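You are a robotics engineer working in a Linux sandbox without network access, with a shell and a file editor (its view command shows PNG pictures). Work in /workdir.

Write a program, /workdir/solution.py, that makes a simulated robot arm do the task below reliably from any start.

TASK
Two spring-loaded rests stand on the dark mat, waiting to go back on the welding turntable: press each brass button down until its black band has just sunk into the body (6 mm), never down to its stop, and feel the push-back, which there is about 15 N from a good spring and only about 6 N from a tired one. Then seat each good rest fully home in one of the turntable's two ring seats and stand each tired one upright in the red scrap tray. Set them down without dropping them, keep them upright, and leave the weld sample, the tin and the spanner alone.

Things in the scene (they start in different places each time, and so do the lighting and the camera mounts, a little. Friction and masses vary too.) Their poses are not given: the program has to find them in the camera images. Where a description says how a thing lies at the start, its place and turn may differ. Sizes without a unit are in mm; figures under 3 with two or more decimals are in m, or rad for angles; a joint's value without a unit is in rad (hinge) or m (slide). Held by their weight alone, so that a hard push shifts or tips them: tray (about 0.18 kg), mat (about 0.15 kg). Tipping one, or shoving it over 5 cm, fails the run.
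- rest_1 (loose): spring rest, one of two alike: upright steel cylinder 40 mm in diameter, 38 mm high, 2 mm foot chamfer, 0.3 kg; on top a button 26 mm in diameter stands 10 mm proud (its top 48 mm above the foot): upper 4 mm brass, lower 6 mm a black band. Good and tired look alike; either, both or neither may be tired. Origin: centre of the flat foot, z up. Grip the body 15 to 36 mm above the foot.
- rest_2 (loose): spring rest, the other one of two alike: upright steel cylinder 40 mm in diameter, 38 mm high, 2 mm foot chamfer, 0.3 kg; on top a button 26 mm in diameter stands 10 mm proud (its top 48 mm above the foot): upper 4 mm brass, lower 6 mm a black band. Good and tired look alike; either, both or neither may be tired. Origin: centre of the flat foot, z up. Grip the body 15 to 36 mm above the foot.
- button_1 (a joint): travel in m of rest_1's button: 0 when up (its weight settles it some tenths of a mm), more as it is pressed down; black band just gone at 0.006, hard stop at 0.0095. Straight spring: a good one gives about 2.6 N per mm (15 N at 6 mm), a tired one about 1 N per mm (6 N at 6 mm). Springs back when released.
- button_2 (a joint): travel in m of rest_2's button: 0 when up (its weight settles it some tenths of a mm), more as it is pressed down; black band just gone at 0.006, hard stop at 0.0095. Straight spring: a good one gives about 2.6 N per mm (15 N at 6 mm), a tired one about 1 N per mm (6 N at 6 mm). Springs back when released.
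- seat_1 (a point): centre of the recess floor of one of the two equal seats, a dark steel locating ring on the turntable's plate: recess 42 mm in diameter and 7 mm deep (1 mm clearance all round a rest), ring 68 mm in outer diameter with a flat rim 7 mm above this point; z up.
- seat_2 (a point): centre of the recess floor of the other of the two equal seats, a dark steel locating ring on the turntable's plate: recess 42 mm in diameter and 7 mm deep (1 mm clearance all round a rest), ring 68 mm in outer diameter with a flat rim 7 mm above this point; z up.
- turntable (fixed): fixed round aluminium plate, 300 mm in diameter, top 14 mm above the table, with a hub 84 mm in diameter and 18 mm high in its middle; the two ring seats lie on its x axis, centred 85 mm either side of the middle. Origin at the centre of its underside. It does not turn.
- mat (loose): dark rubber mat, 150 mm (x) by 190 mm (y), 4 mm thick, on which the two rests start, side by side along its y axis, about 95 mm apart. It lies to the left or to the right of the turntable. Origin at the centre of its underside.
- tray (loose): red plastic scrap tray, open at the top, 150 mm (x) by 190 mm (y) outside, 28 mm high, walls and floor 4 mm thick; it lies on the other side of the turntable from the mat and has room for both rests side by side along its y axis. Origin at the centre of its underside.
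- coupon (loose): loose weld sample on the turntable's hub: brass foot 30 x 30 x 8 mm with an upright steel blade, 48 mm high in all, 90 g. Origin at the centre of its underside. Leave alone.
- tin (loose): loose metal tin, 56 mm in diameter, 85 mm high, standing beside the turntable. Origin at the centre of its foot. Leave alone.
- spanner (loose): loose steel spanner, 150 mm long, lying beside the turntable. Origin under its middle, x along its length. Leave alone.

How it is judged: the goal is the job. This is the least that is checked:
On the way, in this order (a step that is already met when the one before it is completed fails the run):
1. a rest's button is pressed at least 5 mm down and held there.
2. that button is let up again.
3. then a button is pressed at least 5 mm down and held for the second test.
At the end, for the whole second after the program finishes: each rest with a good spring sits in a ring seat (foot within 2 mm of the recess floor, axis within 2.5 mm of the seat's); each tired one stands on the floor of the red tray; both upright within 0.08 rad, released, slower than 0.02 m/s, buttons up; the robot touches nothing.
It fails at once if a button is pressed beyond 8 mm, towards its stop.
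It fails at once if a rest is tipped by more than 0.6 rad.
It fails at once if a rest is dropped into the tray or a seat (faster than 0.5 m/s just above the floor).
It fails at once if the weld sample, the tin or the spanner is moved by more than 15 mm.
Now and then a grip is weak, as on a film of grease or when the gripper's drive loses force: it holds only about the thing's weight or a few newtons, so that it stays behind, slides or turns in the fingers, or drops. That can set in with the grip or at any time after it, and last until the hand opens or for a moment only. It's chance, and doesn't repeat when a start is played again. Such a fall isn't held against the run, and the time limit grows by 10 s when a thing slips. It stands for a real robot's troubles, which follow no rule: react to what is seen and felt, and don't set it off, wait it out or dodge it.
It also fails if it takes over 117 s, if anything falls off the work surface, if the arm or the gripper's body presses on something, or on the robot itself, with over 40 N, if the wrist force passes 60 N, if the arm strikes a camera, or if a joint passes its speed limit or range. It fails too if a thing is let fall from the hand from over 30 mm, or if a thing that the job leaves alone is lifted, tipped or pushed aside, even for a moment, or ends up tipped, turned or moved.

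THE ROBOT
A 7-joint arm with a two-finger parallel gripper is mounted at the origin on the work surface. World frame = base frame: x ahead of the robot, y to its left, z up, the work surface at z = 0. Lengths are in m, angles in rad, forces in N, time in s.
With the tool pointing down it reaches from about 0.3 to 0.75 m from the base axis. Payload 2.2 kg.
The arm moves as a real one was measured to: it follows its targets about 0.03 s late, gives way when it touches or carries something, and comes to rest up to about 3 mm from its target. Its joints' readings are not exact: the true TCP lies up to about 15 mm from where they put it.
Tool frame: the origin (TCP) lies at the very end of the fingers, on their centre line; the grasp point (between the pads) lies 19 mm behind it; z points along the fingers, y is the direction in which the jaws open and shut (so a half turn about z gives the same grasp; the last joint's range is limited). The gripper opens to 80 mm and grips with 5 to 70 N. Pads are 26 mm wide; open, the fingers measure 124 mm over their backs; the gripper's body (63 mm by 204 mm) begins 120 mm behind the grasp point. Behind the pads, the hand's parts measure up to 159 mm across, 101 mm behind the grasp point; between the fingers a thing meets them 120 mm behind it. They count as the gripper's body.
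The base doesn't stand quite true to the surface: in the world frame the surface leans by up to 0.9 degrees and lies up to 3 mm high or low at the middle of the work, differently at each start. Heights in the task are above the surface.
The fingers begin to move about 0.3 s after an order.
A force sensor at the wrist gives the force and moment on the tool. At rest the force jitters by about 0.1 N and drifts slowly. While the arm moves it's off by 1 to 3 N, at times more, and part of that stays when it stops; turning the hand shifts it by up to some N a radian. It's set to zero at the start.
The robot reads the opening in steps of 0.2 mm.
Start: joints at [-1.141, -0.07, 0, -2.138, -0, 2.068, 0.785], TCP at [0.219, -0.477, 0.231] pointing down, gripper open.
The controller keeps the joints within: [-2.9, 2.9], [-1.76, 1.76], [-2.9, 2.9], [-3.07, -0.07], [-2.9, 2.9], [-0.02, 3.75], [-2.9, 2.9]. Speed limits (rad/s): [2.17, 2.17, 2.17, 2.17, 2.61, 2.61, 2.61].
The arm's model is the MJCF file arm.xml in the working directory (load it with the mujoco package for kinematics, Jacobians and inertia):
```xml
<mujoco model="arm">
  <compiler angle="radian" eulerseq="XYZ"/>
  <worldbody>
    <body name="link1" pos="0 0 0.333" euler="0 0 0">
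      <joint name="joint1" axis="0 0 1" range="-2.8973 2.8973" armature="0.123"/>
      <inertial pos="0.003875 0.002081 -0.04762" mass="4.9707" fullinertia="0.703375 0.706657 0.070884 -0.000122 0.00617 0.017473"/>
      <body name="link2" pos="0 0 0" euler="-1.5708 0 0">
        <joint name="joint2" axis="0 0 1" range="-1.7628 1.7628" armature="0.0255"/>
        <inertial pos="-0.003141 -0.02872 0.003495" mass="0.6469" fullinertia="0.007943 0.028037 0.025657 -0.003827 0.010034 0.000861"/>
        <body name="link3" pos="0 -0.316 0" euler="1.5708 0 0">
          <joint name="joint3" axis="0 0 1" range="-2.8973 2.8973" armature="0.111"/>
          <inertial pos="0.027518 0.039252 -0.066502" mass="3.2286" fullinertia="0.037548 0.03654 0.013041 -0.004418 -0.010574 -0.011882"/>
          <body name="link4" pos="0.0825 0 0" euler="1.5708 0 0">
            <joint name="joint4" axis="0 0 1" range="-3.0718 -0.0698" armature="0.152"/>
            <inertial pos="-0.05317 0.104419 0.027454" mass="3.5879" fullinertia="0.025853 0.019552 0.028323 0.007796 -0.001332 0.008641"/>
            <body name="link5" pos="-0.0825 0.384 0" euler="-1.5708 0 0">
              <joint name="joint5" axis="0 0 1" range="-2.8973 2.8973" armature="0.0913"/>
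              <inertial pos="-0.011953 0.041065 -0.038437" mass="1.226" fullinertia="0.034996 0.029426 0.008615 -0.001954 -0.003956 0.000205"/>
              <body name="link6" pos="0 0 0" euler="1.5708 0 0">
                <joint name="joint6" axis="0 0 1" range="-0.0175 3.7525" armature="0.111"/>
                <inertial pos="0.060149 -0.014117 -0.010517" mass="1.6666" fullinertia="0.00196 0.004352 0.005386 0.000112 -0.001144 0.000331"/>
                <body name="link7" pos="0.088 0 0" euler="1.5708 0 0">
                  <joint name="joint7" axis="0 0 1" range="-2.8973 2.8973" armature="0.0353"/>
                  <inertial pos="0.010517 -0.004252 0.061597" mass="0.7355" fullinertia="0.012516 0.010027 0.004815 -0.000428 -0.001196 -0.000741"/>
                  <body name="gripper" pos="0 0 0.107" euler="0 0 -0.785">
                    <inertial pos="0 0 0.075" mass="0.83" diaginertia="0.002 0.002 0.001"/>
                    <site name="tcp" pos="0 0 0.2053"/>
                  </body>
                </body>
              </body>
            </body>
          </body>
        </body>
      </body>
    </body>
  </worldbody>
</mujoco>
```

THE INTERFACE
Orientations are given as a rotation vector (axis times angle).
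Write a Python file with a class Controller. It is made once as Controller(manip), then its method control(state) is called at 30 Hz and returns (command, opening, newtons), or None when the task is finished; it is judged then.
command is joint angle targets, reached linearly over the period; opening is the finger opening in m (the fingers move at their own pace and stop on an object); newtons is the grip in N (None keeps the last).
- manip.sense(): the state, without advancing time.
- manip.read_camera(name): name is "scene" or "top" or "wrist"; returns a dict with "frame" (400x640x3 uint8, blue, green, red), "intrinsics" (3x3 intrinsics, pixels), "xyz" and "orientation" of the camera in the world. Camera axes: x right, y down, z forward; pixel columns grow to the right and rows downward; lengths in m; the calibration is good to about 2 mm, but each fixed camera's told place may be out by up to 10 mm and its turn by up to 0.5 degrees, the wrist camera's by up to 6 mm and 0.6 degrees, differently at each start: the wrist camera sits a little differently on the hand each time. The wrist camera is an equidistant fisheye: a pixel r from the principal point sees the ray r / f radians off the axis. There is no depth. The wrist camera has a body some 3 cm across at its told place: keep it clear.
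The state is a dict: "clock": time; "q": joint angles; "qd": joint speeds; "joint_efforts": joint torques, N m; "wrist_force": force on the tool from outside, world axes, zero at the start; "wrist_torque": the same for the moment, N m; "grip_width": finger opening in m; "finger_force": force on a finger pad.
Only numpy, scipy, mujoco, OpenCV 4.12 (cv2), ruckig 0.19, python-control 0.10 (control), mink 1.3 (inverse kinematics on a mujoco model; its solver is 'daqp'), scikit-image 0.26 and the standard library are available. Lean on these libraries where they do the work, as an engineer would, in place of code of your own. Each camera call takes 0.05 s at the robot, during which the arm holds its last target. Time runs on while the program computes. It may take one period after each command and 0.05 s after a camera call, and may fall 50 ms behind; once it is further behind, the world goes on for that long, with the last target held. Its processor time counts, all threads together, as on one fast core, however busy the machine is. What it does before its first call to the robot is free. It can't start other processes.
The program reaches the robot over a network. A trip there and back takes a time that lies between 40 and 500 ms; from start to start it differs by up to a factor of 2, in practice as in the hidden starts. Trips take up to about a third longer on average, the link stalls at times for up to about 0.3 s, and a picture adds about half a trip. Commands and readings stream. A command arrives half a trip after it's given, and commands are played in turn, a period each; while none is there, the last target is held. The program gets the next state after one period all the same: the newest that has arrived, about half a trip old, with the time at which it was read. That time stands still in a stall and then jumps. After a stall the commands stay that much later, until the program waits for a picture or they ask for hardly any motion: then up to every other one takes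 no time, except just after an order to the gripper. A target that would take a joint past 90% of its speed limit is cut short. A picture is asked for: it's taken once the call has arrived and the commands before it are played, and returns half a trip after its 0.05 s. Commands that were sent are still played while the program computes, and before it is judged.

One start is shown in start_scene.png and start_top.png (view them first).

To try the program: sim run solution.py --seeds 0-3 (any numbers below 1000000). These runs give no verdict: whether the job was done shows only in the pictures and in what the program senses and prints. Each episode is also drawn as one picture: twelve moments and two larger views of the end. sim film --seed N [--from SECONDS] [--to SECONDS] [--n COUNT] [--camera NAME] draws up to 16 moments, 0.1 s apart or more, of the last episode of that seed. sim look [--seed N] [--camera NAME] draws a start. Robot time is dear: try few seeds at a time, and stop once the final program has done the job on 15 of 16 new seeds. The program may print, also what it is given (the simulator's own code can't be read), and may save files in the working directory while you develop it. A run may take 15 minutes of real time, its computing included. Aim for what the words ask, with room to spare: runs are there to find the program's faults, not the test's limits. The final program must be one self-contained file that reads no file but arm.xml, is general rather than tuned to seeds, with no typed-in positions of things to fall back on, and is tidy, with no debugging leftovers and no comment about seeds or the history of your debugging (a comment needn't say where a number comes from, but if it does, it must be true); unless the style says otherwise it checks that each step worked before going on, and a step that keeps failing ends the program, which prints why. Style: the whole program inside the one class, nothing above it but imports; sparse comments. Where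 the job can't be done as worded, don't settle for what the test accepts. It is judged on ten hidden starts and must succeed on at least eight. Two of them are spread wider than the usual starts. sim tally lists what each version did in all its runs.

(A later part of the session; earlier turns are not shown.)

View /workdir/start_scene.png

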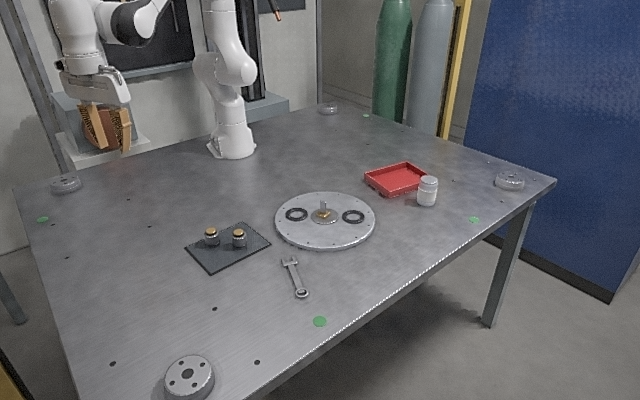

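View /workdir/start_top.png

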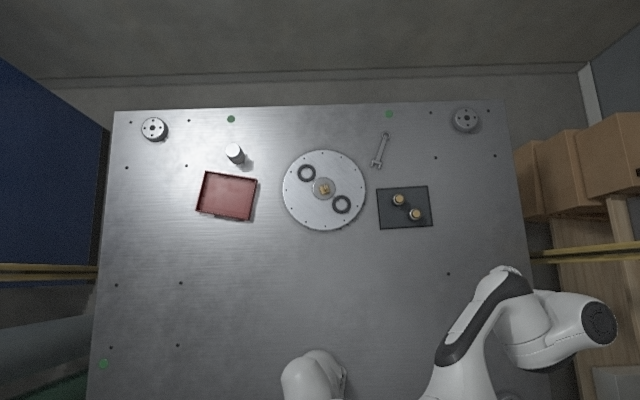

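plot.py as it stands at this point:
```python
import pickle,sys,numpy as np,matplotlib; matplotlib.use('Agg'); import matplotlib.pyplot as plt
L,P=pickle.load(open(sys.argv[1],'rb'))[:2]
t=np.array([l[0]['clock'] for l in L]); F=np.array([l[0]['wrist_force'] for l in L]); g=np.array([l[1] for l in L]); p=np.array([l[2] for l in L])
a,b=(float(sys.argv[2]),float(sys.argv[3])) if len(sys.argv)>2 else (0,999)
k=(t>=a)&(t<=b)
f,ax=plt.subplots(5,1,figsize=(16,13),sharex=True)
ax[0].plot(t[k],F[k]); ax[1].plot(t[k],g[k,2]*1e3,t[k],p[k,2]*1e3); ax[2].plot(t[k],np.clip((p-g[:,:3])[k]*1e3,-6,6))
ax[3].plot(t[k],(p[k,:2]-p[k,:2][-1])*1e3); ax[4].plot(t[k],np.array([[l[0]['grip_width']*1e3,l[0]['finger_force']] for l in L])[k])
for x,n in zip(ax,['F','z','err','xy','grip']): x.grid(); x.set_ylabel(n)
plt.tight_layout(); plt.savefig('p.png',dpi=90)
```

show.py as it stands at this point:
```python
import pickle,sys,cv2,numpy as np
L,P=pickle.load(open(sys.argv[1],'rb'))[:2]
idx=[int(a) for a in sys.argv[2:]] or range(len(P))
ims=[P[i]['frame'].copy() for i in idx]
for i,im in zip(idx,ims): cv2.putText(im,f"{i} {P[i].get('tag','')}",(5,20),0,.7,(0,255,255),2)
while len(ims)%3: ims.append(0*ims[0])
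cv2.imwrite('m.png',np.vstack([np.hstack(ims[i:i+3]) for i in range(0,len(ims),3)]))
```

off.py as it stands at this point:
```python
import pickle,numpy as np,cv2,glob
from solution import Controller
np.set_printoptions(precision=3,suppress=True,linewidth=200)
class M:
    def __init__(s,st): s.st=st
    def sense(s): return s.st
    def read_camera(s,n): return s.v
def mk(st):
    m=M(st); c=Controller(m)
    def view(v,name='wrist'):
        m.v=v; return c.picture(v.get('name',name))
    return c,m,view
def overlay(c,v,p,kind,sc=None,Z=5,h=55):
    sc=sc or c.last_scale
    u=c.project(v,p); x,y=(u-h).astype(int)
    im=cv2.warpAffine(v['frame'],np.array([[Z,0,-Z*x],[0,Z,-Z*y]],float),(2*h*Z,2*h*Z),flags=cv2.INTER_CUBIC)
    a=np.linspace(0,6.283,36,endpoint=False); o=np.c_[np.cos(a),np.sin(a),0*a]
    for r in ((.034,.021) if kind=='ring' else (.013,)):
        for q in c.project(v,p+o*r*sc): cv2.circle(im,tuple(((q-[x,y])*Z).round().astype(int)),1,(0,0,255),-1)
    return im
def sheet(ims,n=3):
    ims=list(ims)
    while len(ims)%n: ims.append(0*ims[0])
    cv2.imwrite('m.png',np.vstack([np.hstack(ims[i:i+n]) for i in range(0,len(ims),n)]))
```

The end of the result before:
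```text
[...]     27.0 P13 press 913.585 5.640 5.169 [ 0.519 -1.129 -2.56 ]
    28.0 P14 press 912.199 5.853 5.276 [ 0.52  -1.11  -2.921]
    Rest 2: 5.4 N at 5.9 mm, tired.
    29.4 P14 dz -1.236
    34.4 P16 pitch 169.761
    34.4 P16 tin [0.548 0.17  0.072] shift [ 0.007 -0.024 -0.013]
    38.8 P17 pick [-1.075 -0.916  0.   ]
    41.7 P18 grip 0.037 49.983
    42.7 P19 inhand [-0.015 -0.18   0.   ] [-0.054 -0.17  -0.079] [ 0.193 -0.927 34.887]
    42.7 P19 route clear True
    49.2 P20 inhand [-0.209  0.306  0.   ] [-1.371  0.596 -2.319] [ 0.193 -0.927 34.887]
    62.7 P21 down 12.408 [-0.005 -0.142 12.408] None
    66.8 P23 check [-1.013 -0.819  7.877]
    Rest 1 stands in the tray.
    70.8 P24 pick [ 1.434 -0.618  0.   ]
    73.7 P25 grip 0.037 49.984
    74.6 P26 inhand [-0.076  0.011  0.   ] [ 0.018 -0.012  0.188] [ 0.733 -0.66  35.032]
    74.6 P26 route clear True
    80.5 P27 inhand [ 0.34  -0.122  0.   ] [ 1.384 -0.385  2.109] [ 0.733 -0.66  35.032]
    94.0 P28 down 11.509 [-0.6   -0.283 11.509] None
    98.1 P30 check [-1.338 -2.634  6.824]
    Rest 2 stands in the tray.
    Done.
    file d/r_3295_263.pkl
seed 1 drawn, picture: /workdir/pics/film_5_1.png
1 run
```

```bash
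cd /workdir; python plot.py d/r_3295_263.pkl 10 70; python show.py d/r_3295_263.pkl 5 9 15 16 17 18 20 21 22
```

View /workdir/p.png

View /workdir/m.png

View /workdir/pics/film_5_1.png

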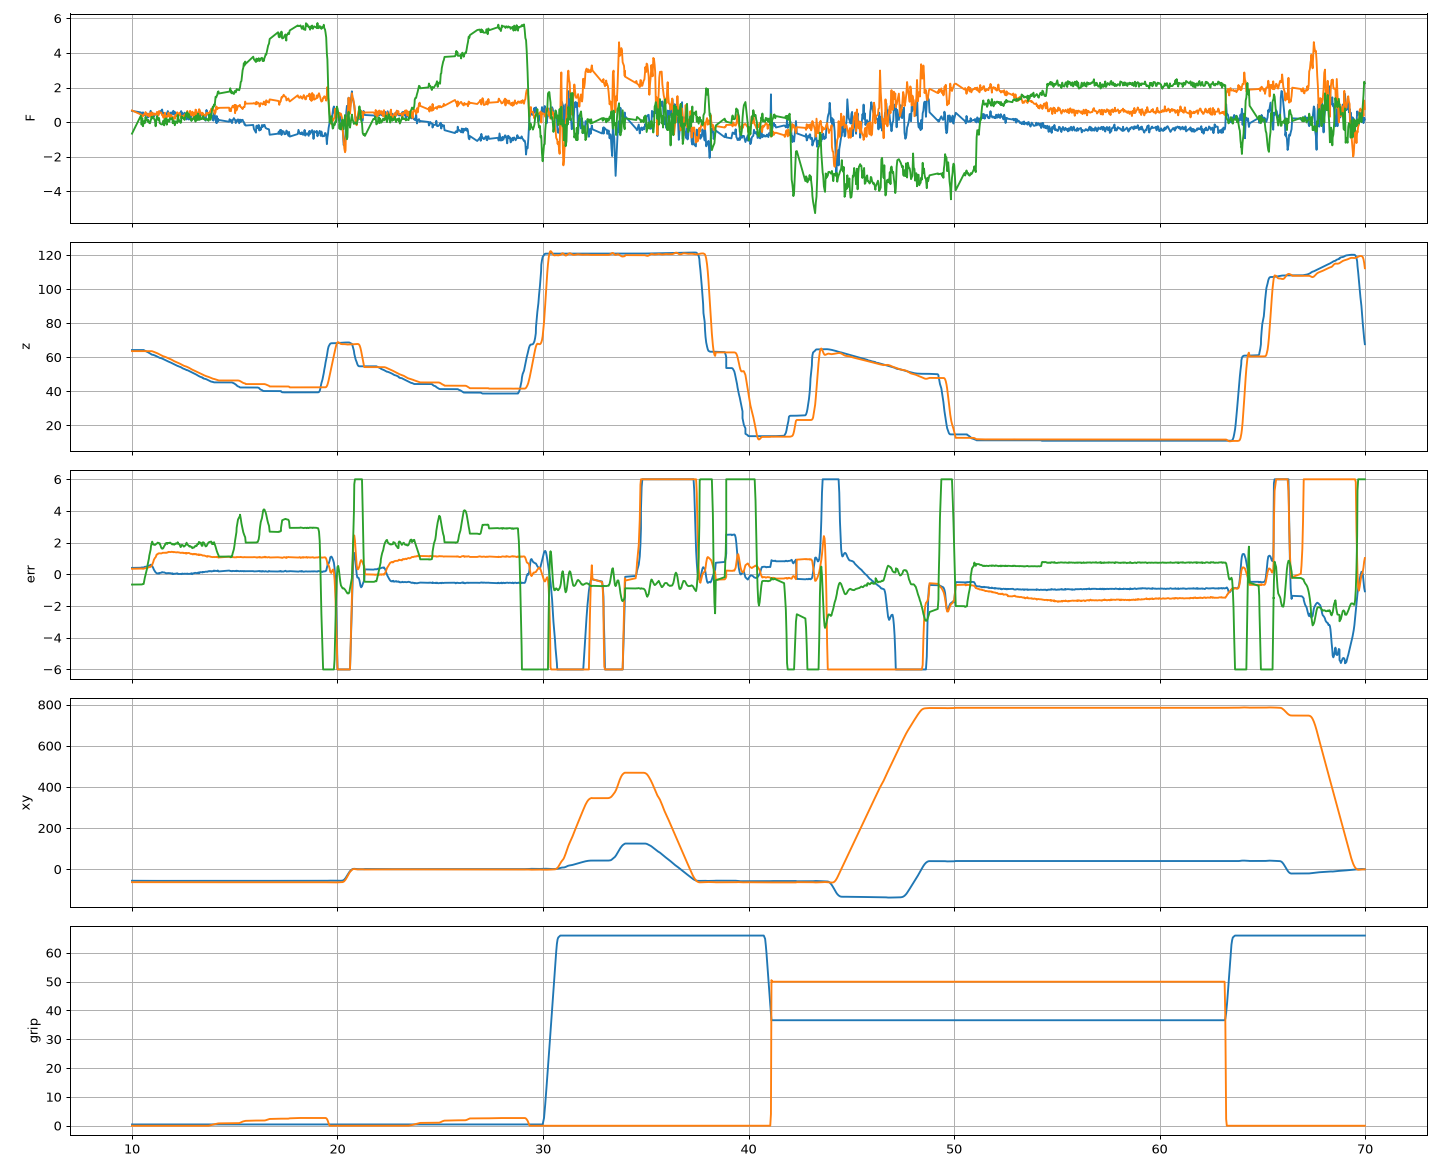

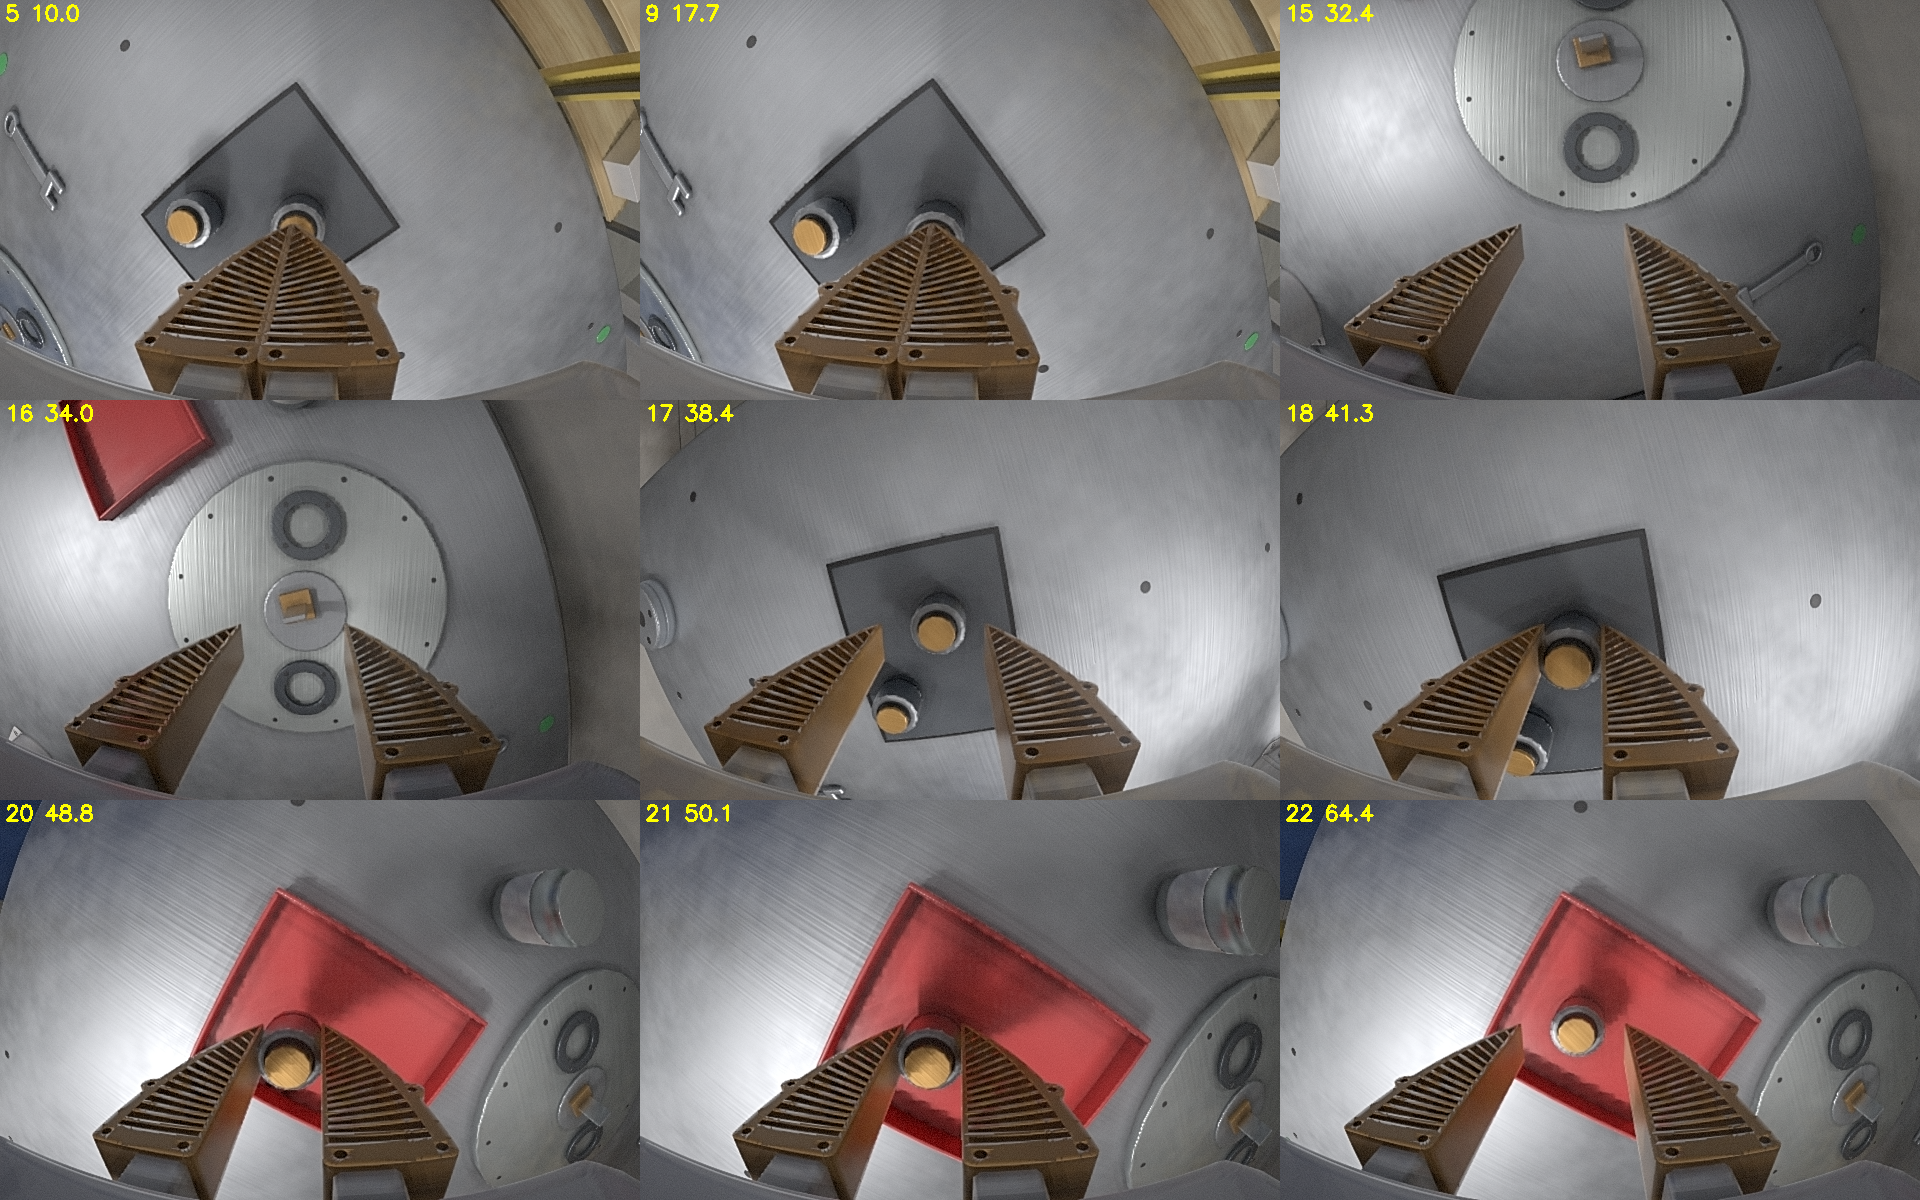

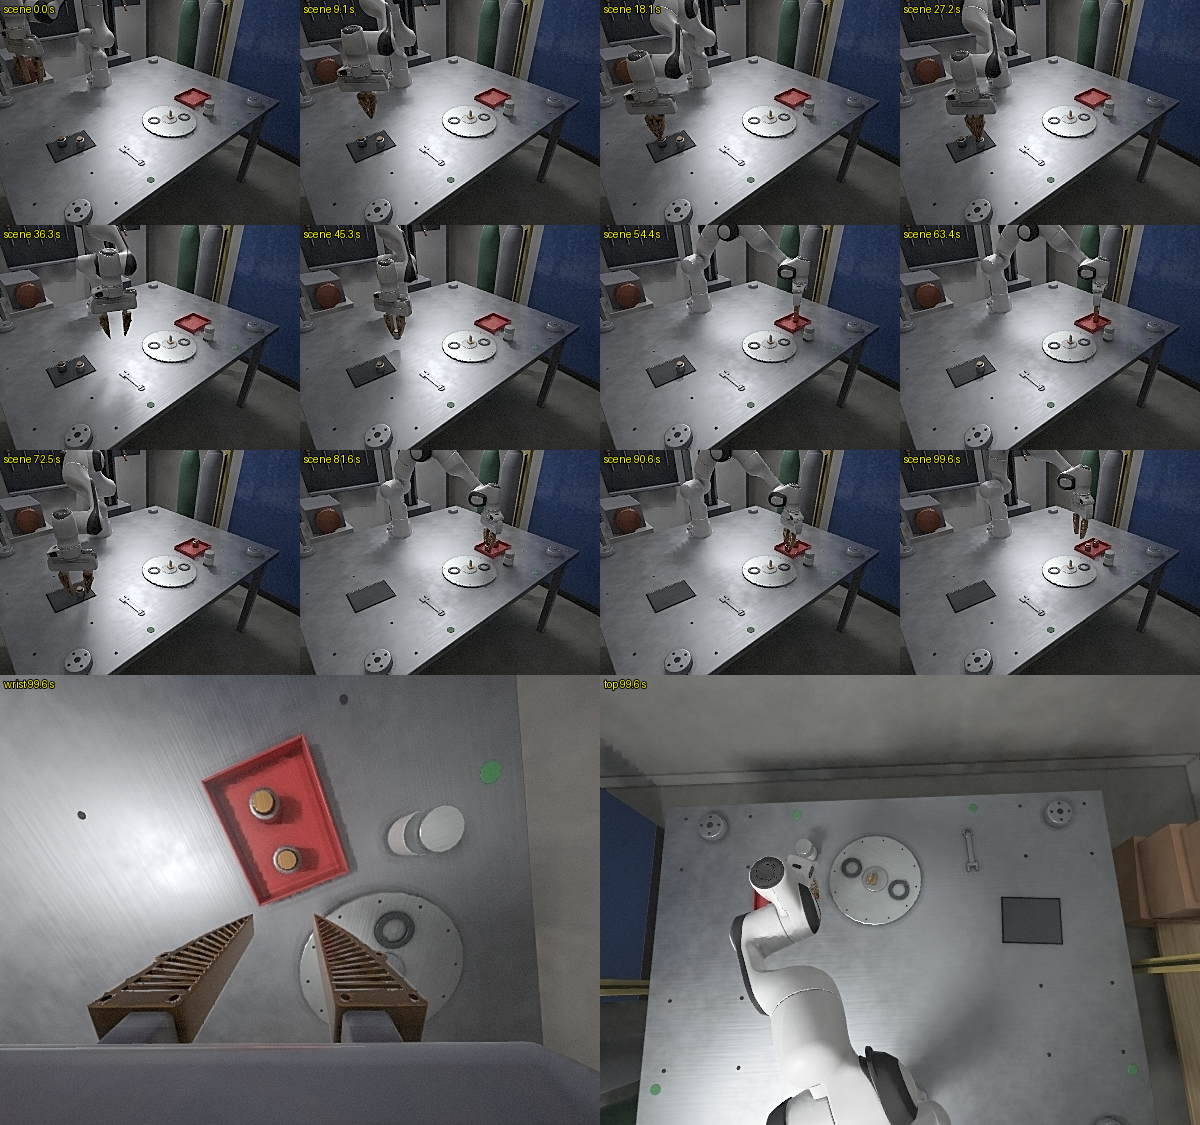

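```bash
cd /workdir; cat > t2.py <<'E'
from off import *
ims=[]
for f in sorted(glob.glob('d/p0*')):
    D=pickle.load(open(f,'rb')); c,m,view=mk(D['st']); m.v=D['top']; list(c.survey())
    c.hub=c.seats.mean(0); c.levels=[np.zeros(3)]
    for n in('top','scene'):
        v=view(D[n],n); print(n,c.find_tin([v]),c.tin_score.max())
        pts=c.plane(c.hub[:2]-.42,c.hub[:2]+.42,.085)
        ims+= [c.sample(v,'frame',pts)[:420,:420],cv2.cvtColor((c.tin_score[:420,:420]*350).clip(0,255).astype('uint8'),8)]
sheet(ims,4)
E
python t2.py
cat > probe2.py <<'E'
_B=Controller
class Controller(_B):
    def run(s):
        yield from s.survey()
        s.levels=[np.zeros(3)]
        a,b=s.rests; d=(a-b)/np.linalg.norm(a-b)
        p=np.array([.42,-.1,.03])
        yield from s.move(p+[0,0,.1],0); yield from s.move(p); yield from s.look()
        z=(yield from s.mean_wrench())[2]
        for _ in range(400):
            if s.state['wrist_force'][2]-z>15: break
            s.aim(s.goal-[0,0,.01/30],s.yaw); yield
        yield from s.mean_wrench(1)
        yield from s.move(p,speed=.01)
        s.tag='table'
E
cat solution.py devtail.py probe2.py > dev2.py; sim run dev2.py --seeds 1
python - <<'E'
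import pickle,numpy as np
np.set_printoptions(precision=2,suppress=True,linewidth=200)
L=pickle.load(open('/workdir/d/r_table.pkl','rb'))[0]
for l in L[::3]:
    if l[0]['wrist_force'][2]>.6 and l[2][2]<.025: print(round(l[0]['clock'],2),l[0]['wrist_force'],l[2]*1e3,l[1]*1e3)
E
```

View /workdir/m.png

```text
top [0.766 0.2   0.085] 0.6869702744155243
scene [0.748 0.208 0.085] 0.7674141376821633
top [0.737 0.262 0.085] 0.5935390911468952
scene [ 0.701 -0.108  0.085] 0.7932391616781066
top [0.73  0.185 0.085] 0.5976714548397345
scene [0.788 0.239 0.085] 0.7767864525833975
seed 1: ran (14.77 s, 0.12 s of it while the program computed)
  peaks (forces smoothed over 0.04 s; joint_speed as a share of its limit): {'wrist_N': 23.68, 'joint_speed': 0.36}
  printed:
    file d/r_table.pkl
seed 1 drawn, picture: /workdir/pics/film_6_1.png
1 run
7.51 [-0.42  1.27  2.73] [418.76 -99.6   -1.85] [ 420.   -100.     -6.33]
7.65 [-0.75  1.49  4.63] [418.74 -99.62  -2.02] [ 420.   -100.     -7.33]
7.78 [-1.73  1.83  8.15] [418.8  -99.64  -2.23] [ 420.   -100.     -8.33]
7.86 [-2.31  1.81 10.29] [418.8  -99.63  -2.37] [ 420.   -100.     -9.33]
7.96 [-3.22  1.96 12.71] [418.83 -99.64  -2.49] [ 420.   -100.    -10.33]
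8.06 [-4.21  2.41 15.9 ] [418.84 -99.61  -2.64] [ 420.   -100.    -10.67]
8.14 [-4.56  2.39 17.97] [418.84 -99.64  -2.75] [ 420.   -100.    -10.67]
8.26 [-5.58  2.45 21.04] [418.85 -99.65  -2.9 ] [ 420.   -100.    -10.67]
8.36 [-6.02  2.56 22.82] [418.88 -99.64  -2.97] [ 420.   -100.    -10.67]
8.46 [-6.29  2.67 22.97] [418.87 -99.63  -2.98] [ 420.   -100.    -10.67]
8.57 [-6.38  2.68 22.78] [418.89 -99.65  -2.96] [ 420.   -100.    -10.67]
8.67 [-6.35  2.83 22.92] [418.89 -99.63  -2.97] [ 420.   -100.    -10.67]
8.77 [-6.04  2.52 22.95] [418.85 -99.65  -2.99] [ 420.   -100.    -10.67]
8.87 [-6.32  2.73 23.01] [418.88 -99.67  -2.97] [ 420.   -100.    -10.67]
8.97 [-6.37  2.76 22.76] [418.89 -99.65  -2.96] [ 420.   -100.    -10.67]
9.05 [-6.21  2.7  22.86] [418.86 -99.64  -2.99] [ 420.   -100.    -10.44]
9.15 [-6.    2.82 22.88] [418.87 -99.63  -2.98] [ 420.   -100.     -9.45]
9.28 [-6.23  2.77 22.78] [418.89 -99.65  -2.98] [ 420.   -100.     -8.45]
9.38 [-6.51  2.36 22.57] [418.92 -99.66  -2.95] [ 420.   -100.     -7.45]
9.47 [-6.64  2.77 22.44] [418.98 -99.66  -2.92] [ 420.   -100.     -6.45]
9.57 [-6.63  2.84 20.35] [419.06 -99.69  -2.82] [ 420.   -100.     -5.45]
9.67 [-5.94  2.77 17.94] [419.03 -99.68  -2.72] [ 420.   -100.     -4.45]
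9.76 [-5.74  2.58 16.68] [419.06 -99.69  -2.64] [ 420.   -100.     -3.45]
9.87 [-4.6   2.26 13.29] [419.01 -99.69  -2.49] [ 420.   -100.     -2.45]
9.97 [-3.79  2.36 10.31] [419.01 -99.69  -2.32] [ 420.   -100.     -1.45]
10.07 [-3.13  2.22  8.  ] [419.03 -99.66  -2.18] [ 420.   -100.     -0.45]
10.14 [-2.29  1.75  5.99] [419.03 -99.69  -2.06] [ 420.   -100.      0.55]
10.21 [-1.99  1.95  4.62] [419.11 -99.68  -1.94] [ 420.   -100.      1.55]
```

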